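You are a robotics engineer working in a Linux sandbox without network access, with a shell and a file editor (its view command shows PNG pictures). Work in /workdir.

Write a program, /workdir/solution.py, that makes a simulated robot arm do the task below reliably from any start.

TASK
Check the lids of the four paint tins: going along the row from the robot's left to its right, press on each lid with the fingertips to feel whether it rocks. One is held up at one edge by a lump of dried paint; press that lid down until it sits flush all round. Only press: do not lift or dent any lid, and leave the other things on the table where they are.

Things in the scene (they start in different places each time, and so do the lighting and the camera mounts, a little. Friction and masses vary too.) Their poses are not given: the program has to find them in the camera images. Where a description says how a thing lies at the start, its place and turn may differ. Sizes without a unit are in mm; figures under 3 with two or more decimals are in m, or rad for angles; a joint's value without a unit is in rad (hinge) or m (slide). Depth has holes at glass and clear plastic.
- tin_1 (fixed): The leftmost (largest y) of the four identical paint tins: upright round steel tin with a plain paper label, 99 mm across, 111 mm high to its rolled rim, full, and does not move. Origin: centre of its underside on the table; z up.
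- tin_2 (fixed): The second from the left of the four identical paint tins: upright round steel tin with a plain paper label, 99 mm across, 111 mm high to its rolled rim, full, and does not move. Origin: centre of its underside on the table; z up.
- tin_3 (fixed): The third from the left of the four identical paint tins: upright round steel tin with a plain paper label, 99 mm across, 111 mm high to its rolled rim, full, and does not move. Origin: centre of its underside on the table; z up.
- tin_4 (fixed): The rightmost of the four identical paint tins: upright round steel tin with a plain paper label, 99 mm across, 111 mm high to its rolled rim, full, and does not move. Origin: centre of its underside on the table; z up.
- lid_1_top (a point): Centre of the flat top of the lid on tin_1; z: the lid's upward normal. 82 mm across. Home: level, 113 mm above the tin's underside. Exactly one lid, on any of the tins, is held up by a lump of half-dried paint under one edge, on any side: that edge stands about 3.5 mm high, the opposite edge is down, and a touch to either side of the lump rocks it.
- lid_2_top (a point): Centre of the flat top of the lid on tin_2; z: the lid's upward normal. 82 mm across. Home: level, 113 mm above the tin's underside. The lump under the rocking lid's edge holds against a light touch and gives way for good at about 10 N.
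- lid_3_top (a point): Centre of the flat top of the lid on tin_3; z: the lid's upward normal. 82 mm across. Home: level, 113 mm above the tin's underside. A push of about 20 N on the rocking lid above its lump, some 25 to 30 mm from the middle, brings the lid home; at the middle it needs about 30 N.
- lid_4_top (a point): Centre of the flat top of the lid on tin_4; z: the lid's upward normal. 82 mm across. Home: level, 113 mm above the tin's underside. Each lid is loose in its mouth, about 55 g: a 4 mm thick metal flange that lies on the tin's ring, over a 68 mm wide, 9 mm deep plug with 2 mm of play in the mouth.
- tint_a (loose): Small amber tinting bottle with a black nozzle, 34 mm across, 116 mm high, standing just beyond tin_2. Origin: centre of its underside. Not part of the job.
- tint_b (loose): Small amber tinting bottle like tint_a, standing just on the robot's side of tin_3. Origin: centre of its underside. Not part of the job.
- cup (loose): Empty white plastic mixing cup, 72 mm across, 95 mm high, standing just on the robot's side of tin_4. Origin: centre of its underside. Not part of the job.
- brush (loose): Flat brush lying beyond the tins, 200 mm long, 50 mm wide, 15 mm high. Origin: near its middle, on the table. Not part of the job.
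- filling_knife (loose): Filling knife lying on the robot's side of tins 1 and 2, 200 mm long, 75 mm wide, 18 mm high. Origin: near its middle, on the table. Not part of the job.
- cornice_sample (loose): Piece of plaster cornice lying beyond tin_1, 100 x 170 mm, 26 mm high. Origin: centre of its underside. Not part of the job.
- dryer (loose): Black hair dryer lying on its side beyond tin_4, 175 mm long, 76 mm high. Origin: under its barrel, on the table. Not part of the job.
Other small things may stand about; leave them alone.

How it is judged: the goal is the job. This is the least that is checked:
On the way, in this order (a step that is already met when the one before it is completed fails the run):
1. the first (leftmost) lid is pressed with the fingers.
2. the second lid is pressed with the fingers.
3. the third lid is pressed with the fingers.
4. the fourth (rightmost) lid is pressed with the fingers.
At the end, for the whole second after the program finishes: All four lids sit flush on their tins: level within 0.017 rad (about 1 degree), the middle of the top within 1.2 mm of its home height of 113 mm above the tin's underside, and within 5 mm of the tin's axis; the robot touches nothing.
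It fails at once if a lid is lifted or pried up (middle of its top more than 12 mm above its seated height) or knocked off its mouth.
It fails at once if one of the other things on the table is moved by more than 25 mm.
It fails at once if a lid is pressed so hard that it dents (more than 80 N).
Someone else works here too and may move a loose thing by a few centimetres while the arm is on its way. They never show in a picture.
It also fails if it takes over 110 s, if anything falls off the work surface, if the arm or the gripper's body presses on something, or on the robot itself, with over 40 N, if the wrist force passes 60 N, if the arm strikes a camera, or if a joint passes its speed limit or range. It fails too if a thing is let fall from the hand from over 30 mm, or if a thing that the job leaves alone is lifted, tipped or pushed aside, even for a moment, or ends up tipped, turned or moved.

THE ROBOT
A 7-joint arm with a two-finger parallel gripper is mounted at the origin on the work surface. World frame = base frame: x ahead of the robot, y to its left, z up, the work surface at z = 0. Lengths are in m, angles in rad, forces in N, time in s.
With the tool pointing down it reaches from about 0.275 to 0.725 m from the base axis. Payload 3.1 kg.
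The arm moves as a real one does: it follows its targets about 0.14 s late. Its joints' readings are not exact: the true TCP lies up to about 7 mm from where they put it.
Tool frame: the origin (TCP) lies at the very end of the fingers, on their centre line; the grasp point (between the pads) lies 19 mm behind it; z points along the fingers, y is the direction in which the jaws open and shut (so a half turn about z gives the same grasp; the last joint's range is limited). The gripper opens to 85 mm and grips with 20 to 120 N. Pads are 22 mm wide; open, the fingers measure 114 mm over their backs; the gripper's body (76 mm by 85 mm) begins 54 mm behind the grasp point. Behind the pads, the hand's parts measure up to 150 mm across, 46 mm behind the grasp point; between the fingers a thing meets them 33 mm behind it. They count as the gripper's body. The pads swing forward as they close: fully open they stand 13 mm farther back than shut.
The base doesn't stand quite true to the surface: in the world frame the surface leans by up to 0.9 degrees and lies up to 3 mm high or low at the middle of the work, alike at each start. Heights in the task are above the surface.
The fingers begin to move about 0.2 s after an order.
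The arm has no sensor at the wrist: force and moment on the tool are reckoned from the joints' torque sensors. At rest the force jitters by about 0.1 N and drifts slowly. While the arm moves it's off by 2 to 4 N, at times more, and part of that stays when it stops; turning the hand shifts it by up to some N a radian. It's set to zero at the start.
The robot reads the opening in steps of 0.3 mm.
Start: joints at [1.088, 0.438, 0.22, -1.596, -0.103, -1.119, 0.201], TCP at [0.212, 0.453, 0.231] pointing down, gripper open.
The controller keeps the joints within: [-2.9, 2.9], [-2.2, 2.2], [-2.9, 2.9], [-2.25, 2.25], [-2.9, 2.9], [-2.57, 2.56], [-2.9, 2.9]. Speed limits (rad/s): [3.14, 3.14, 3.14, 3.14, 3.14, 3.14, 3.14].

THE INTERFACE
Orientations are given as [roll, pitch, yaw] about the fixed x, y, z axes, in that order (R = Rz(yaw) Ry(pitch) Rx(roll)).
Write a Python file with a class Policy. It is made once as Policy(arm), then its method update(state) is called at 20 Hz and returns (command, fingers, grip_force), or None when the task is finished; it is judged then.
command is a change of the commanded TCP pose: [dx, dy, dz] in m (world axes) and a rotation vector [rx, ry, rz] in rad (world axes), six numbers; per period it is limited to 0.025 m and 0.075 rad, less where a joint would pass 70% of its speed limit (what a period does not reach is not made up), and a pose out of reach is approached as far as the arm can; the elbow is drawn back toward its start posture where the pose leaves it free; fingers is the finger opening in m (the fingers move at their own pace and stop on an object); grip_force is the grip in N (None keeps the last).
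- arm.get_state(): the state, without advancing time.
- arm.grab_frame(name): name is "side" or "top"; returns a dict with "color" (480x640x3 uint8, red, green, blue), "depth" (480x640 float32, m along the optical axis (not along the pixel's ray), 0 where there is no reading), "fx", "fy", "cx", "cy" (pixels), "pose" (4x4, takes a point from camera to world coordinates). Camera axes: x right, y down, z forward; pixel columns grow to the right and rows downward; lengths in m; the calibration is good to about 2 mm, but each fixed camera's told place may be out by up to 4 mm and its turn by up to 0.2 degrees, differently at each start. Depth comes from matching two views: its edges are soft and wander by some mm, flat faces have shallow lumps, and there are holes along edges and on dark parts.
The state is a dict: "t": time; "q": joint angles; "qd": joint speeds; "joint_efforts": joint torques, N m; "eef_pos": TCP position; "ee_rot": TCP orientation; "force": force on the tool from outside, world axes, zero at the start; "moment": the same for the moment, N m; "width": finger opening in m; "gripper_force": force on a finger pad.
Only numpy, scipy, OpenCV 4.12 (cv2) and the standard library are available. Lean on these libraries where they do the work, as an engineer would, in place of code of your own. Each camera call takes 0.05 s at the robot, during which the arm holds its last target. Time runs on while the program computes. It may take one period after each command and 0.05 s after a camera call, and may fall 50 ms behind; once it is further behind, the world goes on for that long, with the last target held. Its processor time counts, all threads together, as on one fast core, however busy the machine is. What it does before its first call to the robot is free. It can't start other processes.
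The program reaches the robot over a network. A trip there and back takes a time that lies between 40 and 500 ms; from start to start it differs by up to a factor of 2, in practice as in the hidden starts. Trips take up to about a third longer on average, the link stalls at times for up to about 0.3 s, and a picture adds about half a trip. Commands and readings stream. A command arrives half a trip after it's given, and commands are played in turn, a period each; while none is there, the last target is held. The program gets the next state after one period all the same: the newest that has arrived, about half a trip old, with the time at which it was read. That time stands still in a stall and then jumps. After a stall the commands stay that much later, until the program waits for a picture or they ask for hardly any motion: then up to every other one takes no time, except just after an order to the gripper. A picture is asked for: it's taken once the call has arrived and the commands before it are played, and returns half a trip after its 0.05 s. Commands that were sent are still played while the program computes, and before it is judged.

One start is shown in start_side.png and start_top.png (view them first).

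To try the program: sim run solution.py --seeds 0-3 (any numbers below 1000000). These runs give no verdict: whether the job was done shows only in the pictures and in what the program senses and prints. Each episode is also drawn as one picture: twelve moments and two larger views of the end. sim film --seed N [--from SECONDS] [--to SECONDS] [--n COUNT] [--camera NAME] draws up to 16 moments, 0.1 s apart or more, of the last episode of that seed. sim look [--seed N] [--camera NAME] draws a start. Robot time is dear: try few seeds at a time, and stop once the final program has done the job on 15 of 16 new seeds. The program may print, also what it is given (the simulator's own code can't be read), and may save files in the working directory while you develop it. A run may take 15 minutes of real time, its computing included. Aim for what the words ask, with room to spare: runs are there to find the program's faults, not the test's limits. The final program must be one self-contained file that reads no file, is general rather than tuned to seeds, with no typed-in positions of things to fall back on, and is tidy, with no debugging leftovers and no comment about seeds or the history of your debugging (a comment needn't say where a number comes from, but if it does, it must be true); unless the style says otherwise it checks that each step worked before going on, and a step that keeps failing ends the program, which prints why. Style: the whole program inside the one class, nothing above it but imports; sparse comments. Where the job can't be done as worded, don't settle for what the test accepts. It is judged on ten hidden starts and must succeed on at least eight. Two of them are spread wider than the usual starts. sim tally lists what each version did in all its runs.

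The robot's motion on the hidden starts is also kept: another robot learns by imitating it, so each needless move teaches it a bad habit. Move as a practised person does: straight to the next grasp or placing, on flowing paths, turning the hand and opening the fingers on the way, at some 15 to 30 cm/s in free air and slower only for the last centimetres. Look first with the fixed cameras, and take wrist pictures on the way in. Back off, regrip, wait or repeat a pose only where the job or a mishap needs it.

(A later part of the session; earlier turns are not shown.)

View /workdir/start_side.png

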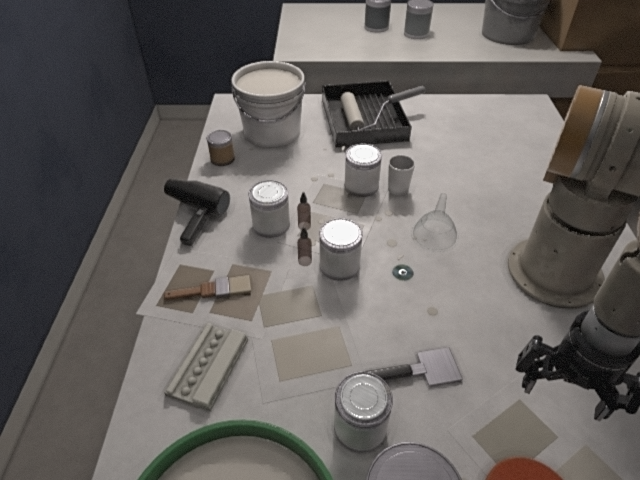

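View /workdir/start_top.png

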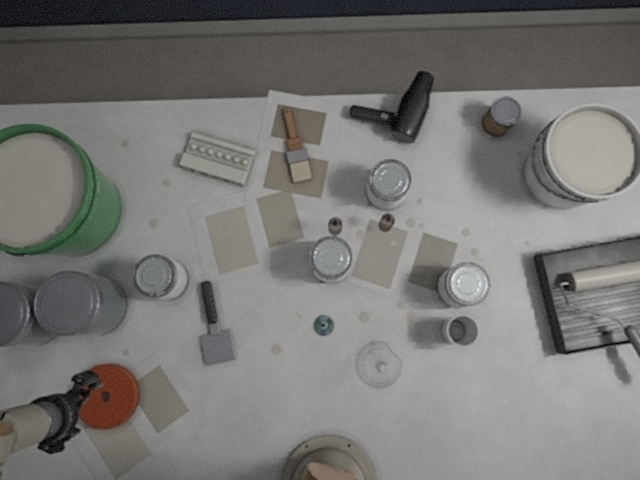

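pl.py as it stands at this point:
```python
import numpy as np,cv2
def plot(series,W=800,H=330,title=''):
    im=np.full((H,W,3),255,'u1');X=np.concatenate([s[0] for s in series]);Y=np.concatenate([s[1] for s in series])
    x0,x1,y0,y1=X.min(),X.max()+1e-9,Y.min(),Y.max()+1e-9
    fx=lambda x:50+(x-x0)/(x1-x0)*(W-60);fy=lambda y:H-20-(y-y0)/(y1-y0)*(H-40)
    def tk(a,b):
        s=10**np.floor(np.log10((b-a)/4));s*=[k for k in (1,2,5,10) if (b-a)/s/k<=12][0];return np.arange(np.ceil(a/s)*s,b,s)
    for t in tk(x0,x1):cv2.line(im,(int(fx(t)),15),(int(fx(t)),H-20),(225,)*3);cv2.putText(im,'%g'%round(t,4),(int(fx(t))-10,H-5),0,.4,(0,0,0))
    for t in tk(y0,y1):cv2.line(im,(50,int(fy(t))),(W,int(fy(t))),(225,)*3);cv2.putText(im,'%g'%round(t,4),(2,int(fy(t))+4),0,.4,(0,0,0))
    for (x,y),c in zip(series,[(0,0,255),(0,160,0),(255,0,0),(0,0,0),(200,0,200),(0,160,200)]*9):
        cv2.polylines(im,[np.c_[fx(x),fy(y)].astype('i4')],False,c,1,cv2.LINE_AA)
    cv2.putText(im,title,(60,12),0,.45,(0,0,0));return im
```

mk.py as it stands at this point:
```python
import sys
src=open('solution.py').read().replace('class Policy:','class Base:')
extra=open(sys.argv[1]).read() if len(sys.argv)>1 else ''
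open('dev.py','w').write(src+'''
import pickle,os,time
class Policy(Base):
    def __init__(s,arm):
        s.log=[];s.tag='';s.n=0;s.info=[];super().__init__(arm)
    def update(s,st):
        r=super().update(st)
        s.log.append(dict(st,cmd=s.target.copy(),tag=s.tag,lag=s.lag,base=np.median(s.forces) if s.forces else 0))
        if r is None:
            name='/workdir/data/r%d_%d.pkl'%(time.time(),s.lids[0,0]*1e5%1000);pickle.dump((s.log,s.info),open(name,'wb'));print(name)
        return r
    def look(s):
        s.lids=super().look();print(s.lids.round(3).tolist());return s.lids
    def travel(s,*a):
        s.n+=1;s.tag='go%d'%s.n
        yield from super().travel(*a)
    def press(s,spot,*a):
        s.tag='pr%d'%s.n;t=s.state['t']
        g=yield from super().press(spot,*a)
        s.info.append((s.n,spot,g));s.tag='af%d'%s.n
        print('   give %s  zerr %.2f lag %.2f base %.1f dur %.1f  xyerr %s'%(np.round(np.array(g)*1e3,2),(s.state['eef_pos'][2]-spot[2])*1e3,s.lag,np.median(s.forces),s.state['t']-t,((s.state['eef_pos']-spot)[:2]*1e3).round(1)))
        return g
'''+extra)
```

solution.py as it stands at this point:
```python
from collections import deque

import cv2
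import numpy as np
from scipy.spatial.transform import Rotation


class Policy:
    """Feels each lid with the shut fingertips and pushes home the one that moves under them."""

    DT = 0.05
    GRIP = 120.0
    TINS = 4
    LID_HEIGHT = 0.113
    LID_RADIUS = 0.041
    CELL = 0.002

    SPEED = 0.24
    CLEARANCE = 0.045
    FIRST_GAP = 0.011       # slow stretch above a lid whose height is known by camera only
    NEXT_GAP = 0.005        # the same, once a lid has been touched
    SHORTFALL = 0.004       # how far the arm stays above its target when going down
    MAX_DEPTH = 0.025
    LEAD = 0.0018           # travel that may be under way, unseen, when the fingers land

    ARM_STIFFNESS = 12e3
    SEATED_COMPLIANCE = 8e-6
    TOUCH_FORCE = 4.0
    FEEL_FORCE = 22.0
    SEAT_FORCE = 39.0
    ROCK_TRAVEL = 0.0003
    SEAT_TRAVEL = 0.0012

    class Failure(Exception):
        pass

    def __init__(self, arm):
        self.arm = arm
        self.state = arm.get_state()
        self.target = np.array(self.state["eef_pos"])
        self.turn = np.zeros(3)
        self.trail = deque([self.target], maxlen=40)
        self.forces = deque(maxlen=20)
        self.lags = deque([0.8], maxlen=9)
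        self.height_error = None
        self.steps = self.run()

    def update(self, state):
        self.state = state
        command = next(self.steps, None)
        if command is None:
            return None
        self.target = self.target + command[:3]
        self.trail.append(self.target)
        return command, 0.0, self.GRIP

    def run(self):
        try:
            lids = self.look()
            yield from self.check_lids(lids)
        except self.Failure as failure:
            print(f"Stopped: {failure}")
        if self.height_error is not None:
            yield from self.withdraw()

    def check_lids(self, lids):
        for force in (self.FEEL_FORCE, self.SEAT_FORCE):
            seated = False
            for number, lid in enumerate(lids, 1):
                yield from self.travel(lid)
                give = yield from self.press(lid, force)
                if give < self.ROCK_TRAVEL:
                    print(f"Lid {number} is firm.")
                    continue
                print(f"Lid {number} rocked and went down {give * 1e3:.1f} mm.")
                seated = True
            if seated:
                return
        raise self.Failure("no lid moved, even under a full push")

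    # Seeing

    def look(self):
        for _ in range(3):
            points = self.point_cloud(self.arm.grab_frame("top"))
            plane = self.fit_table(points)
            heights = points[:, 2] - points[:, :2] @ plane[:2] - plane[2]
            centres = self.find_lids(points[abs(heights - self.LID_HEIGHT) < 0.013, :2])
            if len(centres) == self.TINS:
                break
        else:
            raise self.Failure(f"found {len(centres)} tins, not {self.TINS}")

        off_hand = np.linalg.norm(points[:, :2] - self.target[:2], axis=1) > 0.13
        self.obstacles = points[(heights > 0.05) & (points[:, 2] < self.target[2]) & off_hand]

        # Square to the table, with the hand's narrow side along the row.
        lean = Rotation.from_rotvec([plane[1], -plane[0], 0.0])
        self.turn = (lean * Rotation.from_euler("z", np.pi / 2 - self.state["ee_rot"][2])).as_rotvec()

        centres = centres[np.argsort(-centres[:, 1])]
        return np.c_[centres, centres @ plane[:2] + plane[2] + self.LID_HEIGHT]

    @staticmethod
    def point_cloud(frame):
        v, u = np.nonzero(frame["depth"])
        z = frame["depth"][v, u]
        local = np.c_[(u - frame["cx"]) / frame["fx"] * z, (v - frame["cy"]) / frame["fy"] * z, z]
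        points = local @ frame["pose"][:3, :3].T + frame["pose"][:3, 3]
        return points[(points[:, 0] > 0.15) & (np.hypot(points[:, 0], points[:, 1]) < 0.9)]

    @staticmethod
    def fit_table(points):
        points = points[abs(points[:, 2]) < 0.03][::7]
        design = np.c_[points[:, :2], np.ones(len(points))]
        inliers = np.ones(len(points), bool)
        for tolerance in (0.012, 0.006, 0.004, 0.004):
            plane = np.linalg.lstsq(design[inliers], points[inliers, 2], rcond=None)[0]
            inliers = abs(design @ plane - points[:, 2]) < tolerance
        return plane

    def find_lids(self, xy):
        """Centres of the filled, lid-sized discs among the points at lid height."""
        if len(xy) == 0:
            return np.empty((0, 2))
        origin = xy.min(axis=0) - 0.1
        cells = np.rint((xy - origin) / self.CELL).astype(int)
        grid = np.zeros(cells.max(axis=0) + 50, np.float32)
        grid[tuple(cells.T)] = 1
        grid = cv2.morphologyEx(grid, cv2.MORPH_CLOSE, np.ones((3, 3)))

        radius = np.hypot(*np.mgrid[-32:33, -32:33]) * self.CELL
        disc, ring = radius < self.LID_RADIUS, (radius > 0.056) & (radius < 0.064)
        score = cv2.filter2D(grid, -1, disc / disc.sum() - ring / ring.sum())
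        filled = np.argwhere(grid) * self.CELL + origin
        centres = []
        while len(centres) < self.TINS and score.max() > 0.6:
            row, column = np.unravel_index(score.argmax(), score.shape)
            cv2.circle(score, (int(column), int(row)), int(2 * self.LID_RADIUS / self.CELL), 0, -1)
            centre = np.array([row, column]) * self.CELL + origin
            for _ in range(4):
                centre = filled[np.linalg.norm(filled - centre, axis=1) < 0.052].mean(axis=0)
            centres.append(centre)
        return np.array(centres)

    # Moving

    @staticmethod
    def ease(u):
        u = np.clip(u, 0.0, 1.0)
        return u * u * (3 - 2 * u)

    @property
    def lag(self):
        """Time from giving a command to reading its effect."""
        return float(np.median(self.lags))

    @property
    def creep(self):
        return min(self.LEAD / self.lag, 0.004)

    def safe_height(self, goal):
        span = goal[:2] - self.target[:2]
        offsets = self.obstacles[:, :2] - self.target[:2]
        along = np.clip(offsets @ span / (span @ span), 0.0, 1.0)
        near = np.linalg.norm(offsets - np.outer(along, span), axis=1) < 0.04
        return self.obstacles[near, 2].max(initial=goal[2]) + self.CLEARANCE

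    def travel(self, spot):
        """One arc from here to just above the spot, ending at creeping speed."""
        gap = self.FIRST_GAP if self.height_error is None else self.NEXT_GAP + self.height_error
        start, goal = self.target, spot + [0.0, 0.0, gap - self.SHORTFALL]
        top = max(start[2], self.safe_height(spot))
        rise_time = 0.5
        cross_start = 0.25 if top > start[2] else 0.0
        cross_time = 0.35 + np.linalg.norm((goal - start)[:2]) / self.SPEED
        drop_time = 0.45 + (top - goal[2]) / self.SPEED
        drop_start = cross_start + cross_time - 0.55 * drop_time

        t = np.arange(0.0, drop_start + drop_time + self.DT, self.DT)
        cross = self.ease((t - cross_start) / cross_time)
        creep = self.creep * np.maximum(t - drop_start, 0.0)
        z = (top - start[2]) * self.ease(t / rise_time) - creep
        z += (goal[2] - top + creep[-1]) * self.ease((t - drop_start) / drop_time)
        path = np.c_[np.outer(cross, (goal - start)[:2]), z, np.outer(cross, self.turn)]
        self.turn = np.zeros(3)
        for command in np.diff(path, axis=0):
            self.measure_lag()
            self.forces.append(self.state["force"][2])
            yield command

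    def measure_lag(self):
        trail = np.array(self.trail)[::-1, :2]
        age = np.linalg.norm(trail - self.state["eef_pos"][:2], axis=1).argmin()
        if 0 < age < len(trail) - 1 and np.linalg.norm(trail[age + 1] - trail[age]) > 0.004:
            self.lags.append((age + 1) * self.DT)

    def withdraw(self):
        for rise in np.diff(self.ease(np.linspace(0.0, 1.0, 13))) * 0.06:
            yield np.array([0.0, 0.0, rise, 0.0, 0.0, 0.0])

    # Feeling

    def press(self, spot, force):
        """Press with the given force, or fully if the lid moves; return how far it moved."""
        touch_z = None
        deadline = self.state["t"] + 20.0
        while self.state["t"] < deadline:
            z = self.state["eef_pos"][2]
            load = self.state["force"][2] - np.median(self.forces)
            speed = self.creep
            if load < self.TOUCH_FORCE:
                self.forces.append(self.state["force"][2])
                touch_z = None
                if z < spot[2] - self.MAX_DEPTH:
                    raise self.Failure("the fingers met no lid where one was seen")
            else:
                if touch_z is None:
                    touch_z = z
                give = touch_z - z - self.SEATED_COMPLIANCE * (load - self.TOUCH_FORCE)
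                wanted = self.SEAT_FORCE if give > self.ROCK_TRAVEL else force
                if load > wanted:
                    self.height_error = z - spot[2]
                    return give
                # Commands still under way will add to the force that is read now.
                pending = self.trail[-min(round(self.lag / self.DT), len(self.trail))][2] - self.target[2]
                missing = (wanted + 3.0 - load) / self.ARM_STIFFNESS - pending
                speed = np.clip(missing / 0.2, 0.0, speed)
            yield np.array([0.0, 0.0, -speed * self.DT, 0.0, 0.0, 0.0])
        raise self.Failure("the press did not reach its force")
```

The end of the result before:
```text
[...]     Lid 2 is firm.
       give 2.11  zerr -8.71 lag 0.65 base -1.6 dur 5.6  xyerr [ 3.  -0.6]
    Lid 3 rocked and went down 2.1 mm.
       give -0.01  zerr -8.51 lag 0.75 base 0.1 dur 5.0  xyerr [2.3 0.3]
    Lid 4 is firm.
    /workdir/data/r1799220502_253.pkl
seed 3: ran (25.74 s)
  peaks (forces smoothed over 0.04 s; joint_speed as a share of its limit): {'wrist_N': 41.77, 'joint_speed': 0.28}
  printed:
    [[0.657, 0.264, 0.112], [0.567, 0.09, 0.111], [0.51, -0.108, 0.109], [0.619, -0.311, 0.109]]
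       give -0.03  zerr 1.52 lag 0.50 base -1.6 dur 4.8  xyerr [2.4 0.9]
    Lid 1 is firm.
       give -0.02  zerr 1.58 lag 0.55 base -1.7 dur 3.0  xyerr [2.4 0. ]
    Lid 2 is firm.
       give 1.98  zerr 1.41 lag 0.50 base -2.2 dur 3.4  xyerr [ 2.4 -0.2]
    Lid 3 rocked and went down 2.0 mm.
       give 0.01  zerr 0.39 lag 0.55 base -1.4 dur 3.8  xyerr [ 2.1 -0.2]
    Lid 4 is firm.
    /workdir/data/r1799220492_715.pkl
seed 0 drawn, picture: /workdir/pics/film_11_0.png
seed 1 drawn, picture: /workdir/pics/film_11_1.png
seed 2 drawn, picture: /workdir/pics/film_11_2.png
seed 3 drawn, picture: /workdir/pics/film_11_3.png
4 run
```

```bash
cd /workdir; ls -la . data pics; sim tally; cat > cv.py <<'E'
import sys,pickle,glob;from pl import *
fs=sorted(glob.glob('data/r*.pkl'))[-int(sys.argv[1]):];rows=[]
for fn in fs:
    L,info=pickle.load(open(fn,'rb'));g=lambda k:np.array([l[k] for l in L])
    t,p,c,F,tag,b=g('t'),g('eef_pos'),g('cmd'),g('force'),g('tag'),g('base');S=[];pk=[]
    for n,spot,gv in info:
        m=np.where(tag=='pr%d'%n)[0];base=b[m[-1]];m=np.arange(m[0],min(m[-1]+16,len(t)));f=F[m,2]-base;m=m[:f.argmax()+1];f=f[:len(m)]
        z=p[m,2]*1e3;k=z<z[-1]+4;S.append((z[k]-z[-1],f[k]))
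        i0=np.where(f<4)[0][-1]+1
        pk.append('pk%.0f g12=%.2f'%(f.max(),z[i0]-z[i0+np.argmax(f[i0:]>12)]))
    print(fn,pk)
    rows.append(np.hstack([plot(S,W=550,title=fn),plot([(t,F[:,2])],W=550),plot([(t,np.minimum(p[:,2],.18)*1e3),(t,np.minimum(c[:,2],.18)*1e3)],W=600)]))
cv2.imwrite('a.png',np.vstack(rows[-6:]))
E
python3 cv.py 4
```

View /workdir/a.png

```text
.:
total 4656
drwxr-xr-x  4 agent agent    4096 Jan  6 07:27 .
drwxr-xr-x 23 root  root     4096 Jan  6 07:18 ..
-rw-r--r--  1 agent agent  472142 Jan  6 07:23 a.png
-rw-r--r--  1 agent agent 3387271 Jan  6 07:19 b.png
-rw-r--r--  1 agent agent     874 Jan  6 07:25 d.py
drwxr-xr-x  2 agent agent    4096 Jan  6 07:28 data
-rw-r--r--  1 agent agent   10522 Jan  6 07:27 dev.py
-rw-r--r--  1 agent agent    2745 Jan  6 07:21 ex.py
-rw-r--r--  1 agent agent     500 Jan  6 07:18 grab.py
-rw-r--r--  1 agent agent    1248 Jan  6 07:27 mk.py
-rw-r--r--  1 agent agent     431 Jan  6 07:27 off.py
-rw-r--r--  1 agent agent    2013 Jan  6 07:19 p.py
drwxr-xr-x  2 agent agent    4096 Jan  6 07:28 pics
-rw-r--r--  1 agent agent     978 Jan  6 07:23 pl.py
-rw-r--r--  1 agent agent     782 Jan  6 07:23 sh.py
-rw-r--r--  1 agent agent    9458 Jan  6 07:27 solution.py
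-rw-r--r--  1 agent agent  403966 Jan  1  1970 start_side.png
-rw-r--r--  1 agent agent  419758 Jan  1  1970 start_top.png
-rw-r--r--  1 agent agent     666 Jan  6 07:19 v.py

data:
total 52720
drwxr-xr-x 2 agent agent    4096 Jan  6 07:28 .
drwxr-xr-x 4 agent agent    4096 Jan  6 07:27 ..
-rw-r--r-- 1 agent agent  983491 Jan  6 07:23 e1.pkl
-rw-r--r-- 1 agent agent 8603078 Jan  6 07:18 f0.pkl
-rw-r--r-- 1 agent agent 8603078 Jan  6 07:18 f1.pkl
-rw-r--r-- 1 agent agent 8603078 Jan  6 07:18 f2.pkl
-rw-r--r-- 1 agent agent 8603078 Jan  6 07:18 f3.pkl
-rw-r--r-- 1 agent agent 8603078 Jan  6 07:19 f4.pkl
-rw-r--r-- 1 agent agent 8603078 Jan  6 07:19 f5.pkl
-rw-r--r-- 1 agent agent  296153 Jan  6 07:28 r1799220492_715.pkl
-rw-r--r-- 1 agent agent  324712 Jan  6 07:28 r1799220493_496.pkl
-rw-r--r-- 1 agent agent  337085 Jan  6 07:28 r1799220497_55.pkl
-rw-r--r-- 1 agent agent  386062 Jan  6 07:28 r1799220502_253.pkl

pics:
total 8728
drwxr-xr-x 2 agent agent    4096 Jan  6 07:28 .
drwxr-xr-x 4 agent agent    4096 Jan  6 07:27 ..
-rw-r--r-- 1 agent agent 1798987 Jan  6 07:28 film_11_0.png
-rw-r--r-- 1 agent agent 1837504 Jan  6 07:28 film_11_1.png
-rw-r--r-- 1 agent agent 1698952 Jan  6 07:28 film_11_2.png
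-rw-r--r-- 1 agent agent 1800450 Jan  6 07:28 film_11_3.png
-rw-r--r-- 1 agent agent 1782797 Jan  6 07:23 film_7_4.png
version 1, grab.py: 6 runs, on seeds 0-5; peak wrist force 0 N, highest fall 0 mm, largest shift of a thing to be left alone 0 mm
version 2, ex.py: 1 runs, on seeds 4; peak wrist force 48 N, highest fall 0 mm, largest shift of a thing to be left alone 0 mm
version 3, dev.py: 4 runs, on seeds 0-3; peak wrist force 43 N, highest fall 0 mm, largest shift of a thing to be left alone 0 mm
The program as it stands hasn't run.
data/r1799220492_715.pkl ['pk23 g12=0.05', 'pk25 g12=0.06', 'pk41 g12=0.24', 'pk24 g12=0.08']
data/r1799220493_496.pkl ['pk24 g12=0.06', 'pk26 g12=0.05', 'pk25 g12=0.05', 'pk41 g12=0.25']
data/r1799220497_55.pkl ['pk41 g12=0.23', 'pk23 g12=0.06', 'pk24 g12=0.06', 'pk23 g12=0.06']
data/r1799220502_253.pkl ['pk24 g12=0.05', 'pk27 g12=0.05', 'pk41 g12=0.34', 'pk24 g12=0.07']
```

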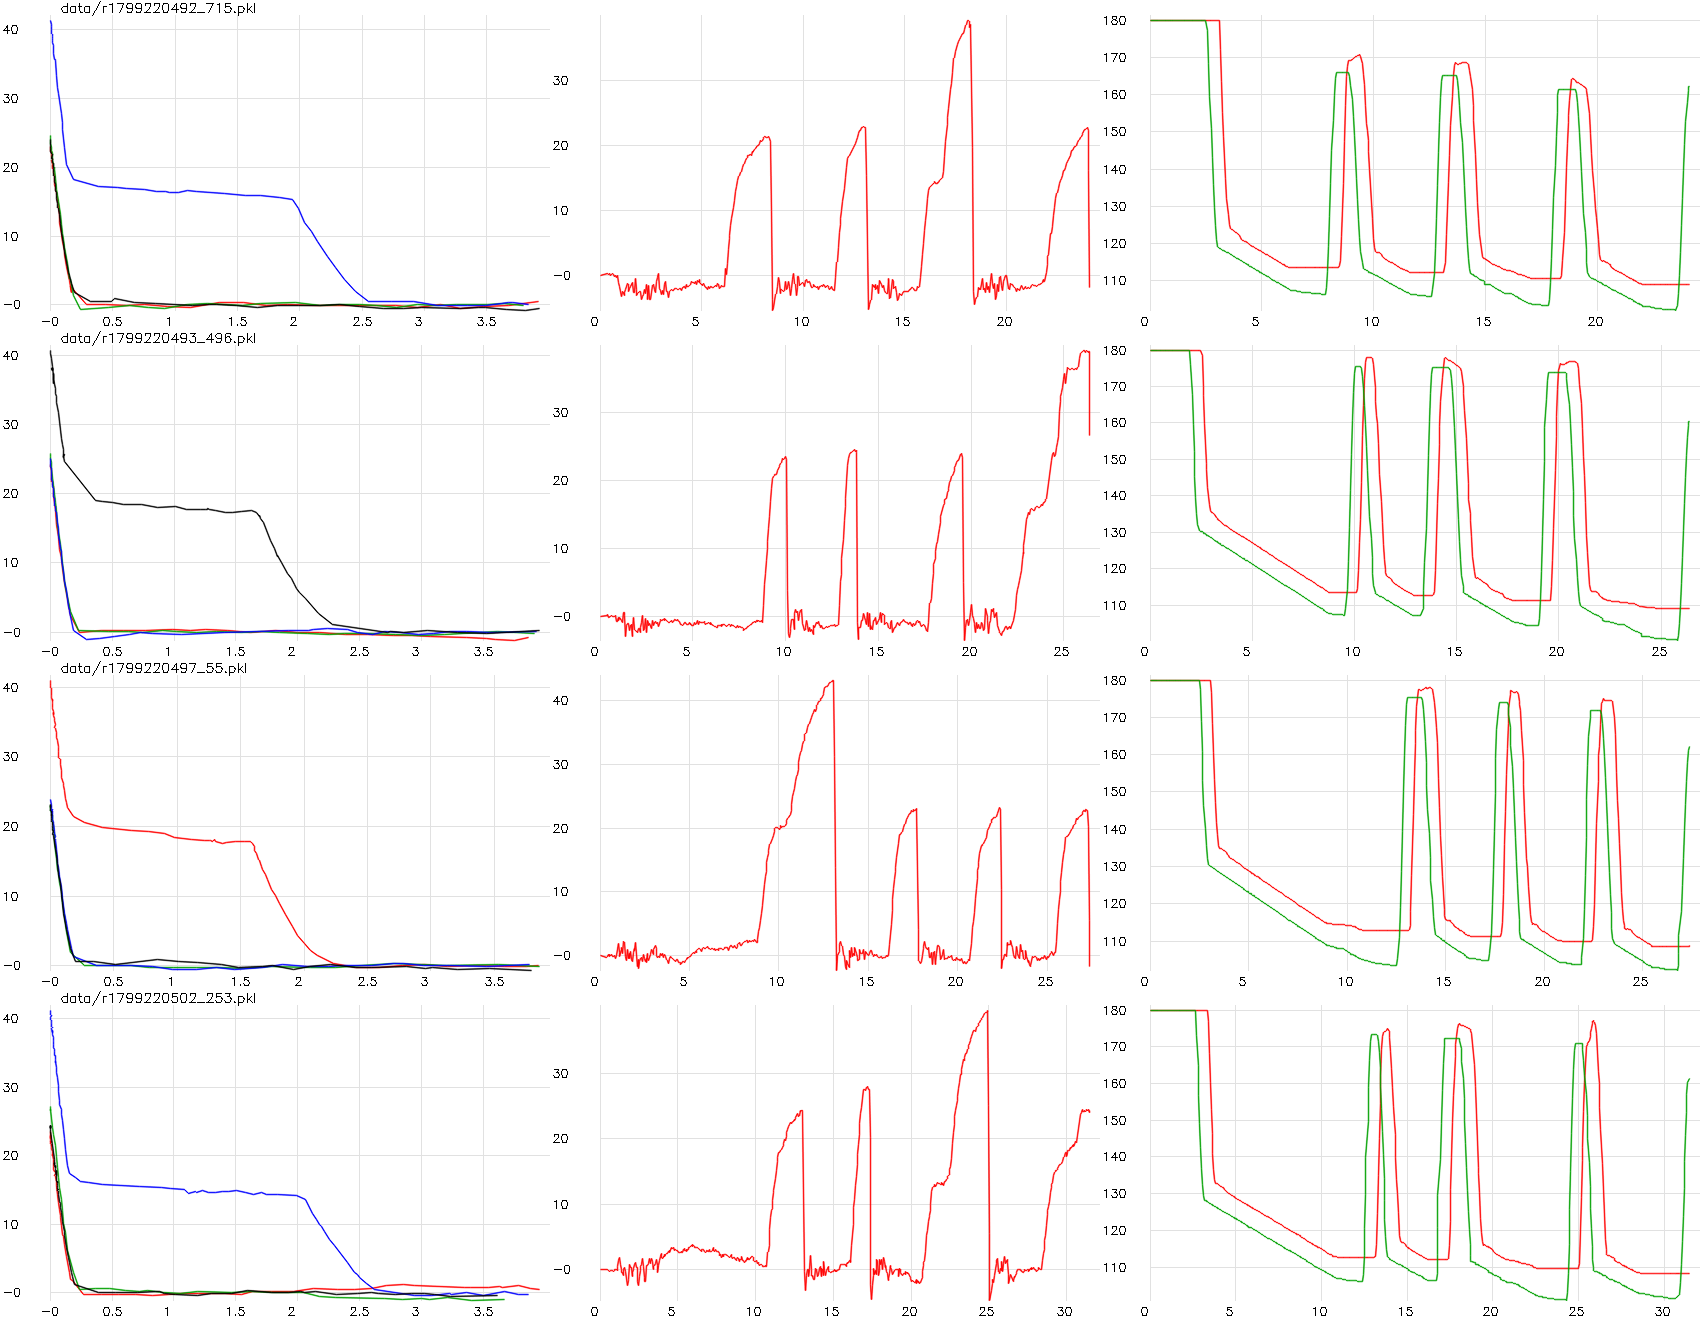

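```bash
cd /workdir; cat > ed.py <<'E'
s=open('solution.py').read()
def R(a,b):
    global s
    assert s.count(a)==1,a
    s=s.replace(a,b)
R("CLEARANCE = 0.045","CLEARANCE = 0.04")
R("FIRST_GAP = 0.011       # slow stretch above a lid whose height is known by camera only","FIRST_GAP = 0.008       # slow stretch above the first lid")
R("""    FEEL_FORCE = 22.0
    SEAT_FORCE = 39.0
    ROCK_TRAVEL = 0.0003
    SEAT_TRAVEL = 0.0012
""","""    FEEL_FORCE = 17.0
    SEAT_FORCE = 38.0
    FORCE_SPAN = 10.0       # least rise in force over which a lid is judged firm
    ROCK_TRAVEL = 0.00009   # a seated lid gives less than this
    SEAT_TRAVEL = 0.0012    # the held-up lid's middle sinks more than this on its way home
    ROUND_RADIUS = 0.02
""")
R("""        self.height_error = None
        self.steps""","""        self.height_error = None
        self.stale = 0
        self.steps""")
R("""        self.state = state
""","""        self.stale = self.stale + 1 if state["t"] == self.state["t"] else 0
        self.state = state
""")
a=s.index("    def run(self)");b=s.index("    # Seeing")
s=s[:a]+'''    def run(self):
        try:
            yield from self.check_lids(self.look())
        except self.Failure as failure:
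            print(f"Stopped: {failure}.")
        if len(self.trail) > 1:
            yield from self.withdraw()

    def check_lids(self, lids):
        # The firmer second pass is made only if no lid moved in the first.
        for force in (self.FEEL_FORCE, self.SEAT_FORCE):
            found = False
            for number, lid in enumerate(lids, 1):
                yield from self.travel(lid)
                give, firm = yield from self.press(lid, force)
                if give < self.ROCK_TRAVEL:
                    print(f"Lid {number} is firm.")
                    continue
                print(f"Lid {number} moved under the fingers and went down {give * 1e3:.1f} mm.")
                if give < self.SEAT_TRAVEL or not firm:
                    yield from self.press_all_round(lid)
                print(f"Lid {number} is home.")
                found = True
            if found:
                return
        raise self.Failure("no lid moved, even under a full push")

    def press_all_round(self, lid):
        for direction in ([1, 0, 0], [0, 1, 0], [-1, 0, 0], [0, -1, 0], [0, 0, 0]):
            spot = lid + self.ROUND_RADIUS * np.array(direction)
            yield from self.travel(spot)
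            give, _ = yield from self.press(spot, self.SEAT_FORCE)
        if give > self.ROCK_TRAVEL:
            raise self.Failure("the lid still moves after being pressed all round")

'''+s[b:]
R("""        off_hand = np""","""        # The table's height is known better than the camera's, so only its lean is kept.
        shift = centres.mean(axis=0) @ plane[:2] + plane[2]
        plane[2] -= shift
        points[:, 2] -= shift

        off_hand = np""")
a=s.index("    def withdraw")
s=s[:a]+'''    def withdraw(self):
        clear = self.state["eef_pos"][2] + 0.02
        for rise in np.diff(self.ease(np.linspace(0.0, 1.0, 13))) * 0.06:
            yield self.vertical(rise)
        for _ in range(40):
            if self.state["eef_pos"][2] > clear:
                return
            yield self.vertical(0.0)
        print("Stopped: the hand did not rise clear.")

    @staticmethod
    def vertical(step):
        return np.array([0.0, 0.0, step, 0.0, 0.0, 0.0])

    # Feeling

    def press(self, spot, force):
        """Press with the given force, and on to the seating force if the lid moves.

        Returns how far the lid gave beyond a seated one, and whether it ended firm.
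        """
        if self.state["width"] > 0.005:
            raise self.Failure("the fingers did not shut")
        loads, levels = [], []
        deadline = self.state["t"] + 20.0
        while self.state["t"] < deadline:
            z = self.state["eef_pos"][2]
            load = self.state["force"][2] - np.median(self.forces)
            speed = self.creep
            if load < self.TOUCH_FORCE:
                self.forces.append(self.state["force"][2])
                loads, levels = [], []
                if z < spot[2] - self.MAX_DEPTH:
                    raise self.Failure("the fingers met no lid where one was seen")
            else:
                loads.append(load)
                levels.append(z + self.SEATED_COMPLIANCE * load)
                give = levels[0] - levels[-1]
                wanted = self.SEAT_FORCE if give > self.ROCK_TRAVEL else force
                wanted = np.clip(loads[0] + self.FORCE_SPAN, wanted, self.SEAT_FORCE)
                if load > wanted:
                    self.height_error = z - spot[2]
                    last_span = np.argmax(np.array(loads) > load - self.FORCE_SPAN)
                    return give, levels[last_span] - levels[-1] < self.ROCK_TRAVEL
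                speed = min(speed, self.press_speed(wanted - load))
            if self.stale > 1:
                speed = 0.0
            yield self.vertical(-speed * self.DT)
        raise self.Failure("the press did not reach its force")

    def press_speed(self, missing_force):
        """Aim a little past the force, counting in the commands that are still under way."""
        age = min(round(self.lag / self.DT), len(self.trail))
        under_way = self.trail[-age][2] - self.target[2]
        return max((missing_force + 6.0) / self.ARM_STIFFNESS - under_way, 0.0) / 0.2
'''
open('solution.py','w').write(s)
m=open('mk.py').read().replace("np.round(np.array(g)*1e3,2)","(round(float(g[0])*1e3,3),bool(g[1]))")
open('mk.py','w').write(m)
E
python3 ed.py
cat > x_off.py <<'E'
    # stress test: aim 14 mm off, then probe the lid that moved at four points near its edge
    def check_lids(s,lids):
        a=(lids[0,0]*1e5)%6.283;off=.014*np.array([np.cos(a),np.sin(a),0]);print('offset',off.round(3))
        yield from super().check_lids(lids+off)
        sp=max(s.info,key=lambda i:i[2][0])[1]
        l=lids[np.linalg.norm(lids-sp,axis=1).argmin()];print('PROBE')
        for d in ([1,0,0],[0,1,0],[-1,0,0],[0,-1,0]):
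            q=l+.024*np.array(d)
            yield from s.travel(q)
            yield from s.press(q,38.)
E
python3 mk.py x_off.py; sim run dev.py --seeds 10-13; python3 cv.py 4
```

View /workdir/a.png

```text
seed 10: ran (58.43 s)
  peaks (forces smoothed over 0.04 s; joint_speed as a share of its limit): {'wrist_N': 56.32, 'joint_speed': 0.27}
  printed:
    [[0.558, 0.255, 0.116], [0.412, 0.09, 0.113], [0.487, -0.025, 0.112], [0.525, -0.225, 0.111]]
    offset [0.012 0.008 0.   ]
       give (-0.01, True)  zerr -2.24 lag 0.60 base 0.2 dur 4.8  xyerr [2.2 1. ]
    Lid 1 is firm.
       give (0.973, False)  zerr -0.82 lag 0.60 base 0.8 dur 2.5  xyerr [1.4 0.1]
    Lid 2 moved under the fingers and went down 1.0 mm.
       give (0.343, True)  zerr -1.40 lag 0.60 base 0.5 dur 3.2  xyerr [2.2 0.3]
       give (0.105, True)  zerr -0.90 lag 0.60 base -0.8 dur 2.8  xyerr [ 3.  -0.1]
       give (0.207, True)  zerr -0.87 lag 0.60 base -0.3 dur 2.9  xyerr [2.5 0.2]
       give (-0.004, True)  zerr -1.04 lag 0.60 base -1.0 dur 3.0  xyerr [2.4 0.2]
       give (0.022, True)  zerr -0.91 lag 0.60 base 0.9 dur 3.0  xyerr [2.6 0.2]
    Lid 2 is home.
       give (-0.018, True)  zerr -0.90 lag 0.55 base 0.8 dur 2.4  xyerr [1.9 0.3]
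    Lid 3 is firm.
       give (-0.005, True)  zerr -0.77 lag 0.55 base -0.5 dur 2.5  xyerr [ 2.  -0.1]
    Lid 4 is firm.
    PROBE
       give (0.01, True)  zerr -1.01 lag 0.55 base 1.2 dur 2.8  xyerr [2.6 0.2]
       give (0.046, True)  zerr -0.77 lag 0.55 base -0.4 dur 2.6  xyerr [1.9 0.3]
       give (0.109, True)  zerr -0.85 lag 0.55 base -1.4 dur 2.7  xyerr [1.8 0.1]
       give (0.006, True)  zerr -1.08 lag 0.55 base -1.3 dur 2.7  xyerr [2.6 0.4]
    /workdir/data/r1799220772_806.pkl
seed 11: ran (41.13 s)
  peaks (forces smoothed over 0.04 s; joint_speed as a share of its limit): {'wrist_N': 42.72, 'joint_speed': 0.3}
  printed:
    [[0.527, 0.152, 0.115], [0.658, 0.057, 0.114], [0.537, -0.214, 0.112], [0.561, -0.352, 0.111]]
    offset [-0.013  0.004  0.   ]
       give (-0.013, True)  zerr -1.75 lag 0.50 base 1.2 dur 3.8  xyerr [2.2 0.6]
    Lid 1 is firm.
       give (-0.0, True)  zerr -2.13 lag 0.50 base 1.4 dur 2.7  xyerr [2.4 0.3]
    Lid 2 is firm.
       give (2.013, True)  zerr -2.42 lag 0.50 base 0.3 dur 3.2  xyerr [ 2.8 -1.3]
    Lid 3 moved under the fingers and went down 2.0 mm.
    Lid 3 is home.
       give (0.005, True)  zerr -2.71 lag 0.55 base 0.6 dur 2.9  xyerr [ 2.1 -0.4]
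    Lid 4 is firm.
    PROBE
       give (0.078, True)  zerr -2.51 lag 0.50 base 0.9 dur 3.4  xyerr [ 3.3 -1.5]
       give (0.042, True)  zerr -2.23 lag 0.50 base 0.9 dur 3.0  xyerr [ 3.5 -0.8]
       give (0.129, True)  zerr -2.45 lag 0.50 base 1.2 dur 3.2  xyerr [ 3.1 -1.2]
       give (0.14, True)  zerr -2.71 lag 0.55 base 0.4 dur 3.8  xyerr [ 3.4 -1.5]
    /workdir/data/r1799220744_673.pkl
seed 12: ran (65.7 s)
  peaks (forces smoothed over 0.04 s; joint_speed as a share of its limit): {'wrist_N': 45.41, 'joint_speed': 0.27}
  printed:
    [[0.553, 0.356, 0.116], [0.483, 0.156, 0.114], [0.496, -0.097, 0.112], [0.601, -0.359, 0.11]]
    offset [0.005 0.013 0.   ]
       give (1.885, True)  zerr -2.11 lag 0.75 base -0.2 dur 8.1  xyerr [4.1 1.2]
    Lid 1 moved under the fingers and went down 1.9 mm.
    Lid 1 is home.
       give (-0.004, True)  zerr -1.10 lag 0.80 base 1.9 dur 3.0  xyerr [2.2 0.4]
    Lid 2 is firm.
       give (0.0, True)  zerr -0.86 lag 0.75 base 1.7 dur 3.3  xyerr [2.3 0.1]
    Lid 3 is firm.
       give (-0.003, True)  zerr -1.42 lag 0.75 base -0.9 dur 4.2  xyerr [ 2.  -0.2]
    Lid 4 is firm.
    PROBE
       give (0.226, True)  zerr -2.19 lag 0.90 base -0.3 dur 7.4  xyerr [4.2 1.1]
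       give (0.097, True)  zerr -2.07 lag 0.90 base 0.2 dur 7.2  xyerr [4.9 1.4]
       give (0.055, True)  zerr -2.21 lag 0.90 base 1.3 dur 7.2  xyerr [3.9 1.6]
       give (0.117, True)  zerr -2.38 lag 0.90 base 1.7 dur 7.0  xyerr [4.7 1.2]
    /workdir/data/r1799220787_279.pkl
seed 13: ran (45.78 s)
  peaks (forces smoothed over 0.04 s; joint_speed as a share of its limit): {'wrist_N': 46.54, 'joint_speed': 0.26}
  printed:
    [[0.615, 0.257, 0.116], [0.504, 0.048, 0.114], [0.549, -0.181, 0.112], [0.538, -0.35, 0.11]]
    offset [-0.013 -0.006  0.   ]
       give (0.004, True)  zerr -3.12 lag 0.55 base 2.2 dur 4.6  xyerr [2.1 1. ]
    Lid 1 is firm.
       give (1.759, True)  zerr -1.67 lag 0.60 base 1.6 dur 2.8  xyerr [2.7 0. ]
    Lid 2 moved under the fingers and went down 1.8 mm.
    Lid 2 is home.
       give (0.0, True)  zerr -1.80 lag 0.60 base -0.2 dur 2.8  xyerr [1.9 0.2]
    Lid 3 is firm.
       give (-0.004, True)  zerr -1.70 lag 0.60 base 0.9 dur 2.8  xyerr [ 1.8 -0.1]
    Lid 4 is firm.
    PROBE
       give (0.188, True)  zerr -1.77 lag 0.75 base 1.2 dur 4.0  xyerr [ 2.8 -0. ]
       give (0.057, True)  zerr -1.51 lag 0.75 base -1.0 dur 4.0  xyerr [2.6 0.3]
       give (0.054, True)  zerr -1.60 lag 0.75 base 0.0 dur 3.9  xyerr [2.4 0.2]
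       give (0.127, True)  zerr -1.83 lag 0.75 base 0.4 dur 4.4  xyerr [2.3 0.5]
    /workdir/data/r1799220752_476.pkl
seed 10 drawn, picture: /workdir/pics/film_15_10.png
seed 11 drawn, picture: /workdir/pics/film_15_11.png
seed 12 drawn, picture: /workdir/pics/film_15_12.png
seed 13 drawn, picture: /workdir/pics/film_15_13.png
4 run
data/r1799220744_673.pkl ['pk26 g12=0.06', 'pk20 g12=0.07', 'pk41 g12=0.26', 'pk19 g12=0.07', 'pk42 g12=0.11', 'pk41 g12=0.09', 'pk41 g12=0.14', 'pk41 g12=0.20']
data/r1799220752_476.pkl ['pk20 g12=0.06', 'pk45 g12=0.25', 'pk26 g12=0.07', 'pk21 g12=0.06', 'pk40 g12=0.21', 'pk43 g12=0.13', 'pk40 g12=0.10', 'pk42 g12=0.21']
data/r1799220772_806.pkl ['pk19 g12=0.06', 'pk45 g12=0.22', 'pk44 g12=0.15', 'pk42 g12=0.10', 'pk48 g12=0.21', 'pk46 g12=0.07', 'pk46 g12=0.11', 'pk29 g12=0.05', 'pk23 g12=0.07', 'pk44 g12=0.10', 'pk49 g12=0.10', 'pk56 g12=0.24', 'pk47 g12=0.10']
data/r1799220787_279.pkl ['pk41 g12=0.27', 'pk22 g12=0.07', 'pk25 g12=0.06', 'pk20 g12=0.06', 'pk41 g12=0.29', 'pk40 g12=0.12', 'pk43 g12=0.08', 'pk40 g12=0.13']
```

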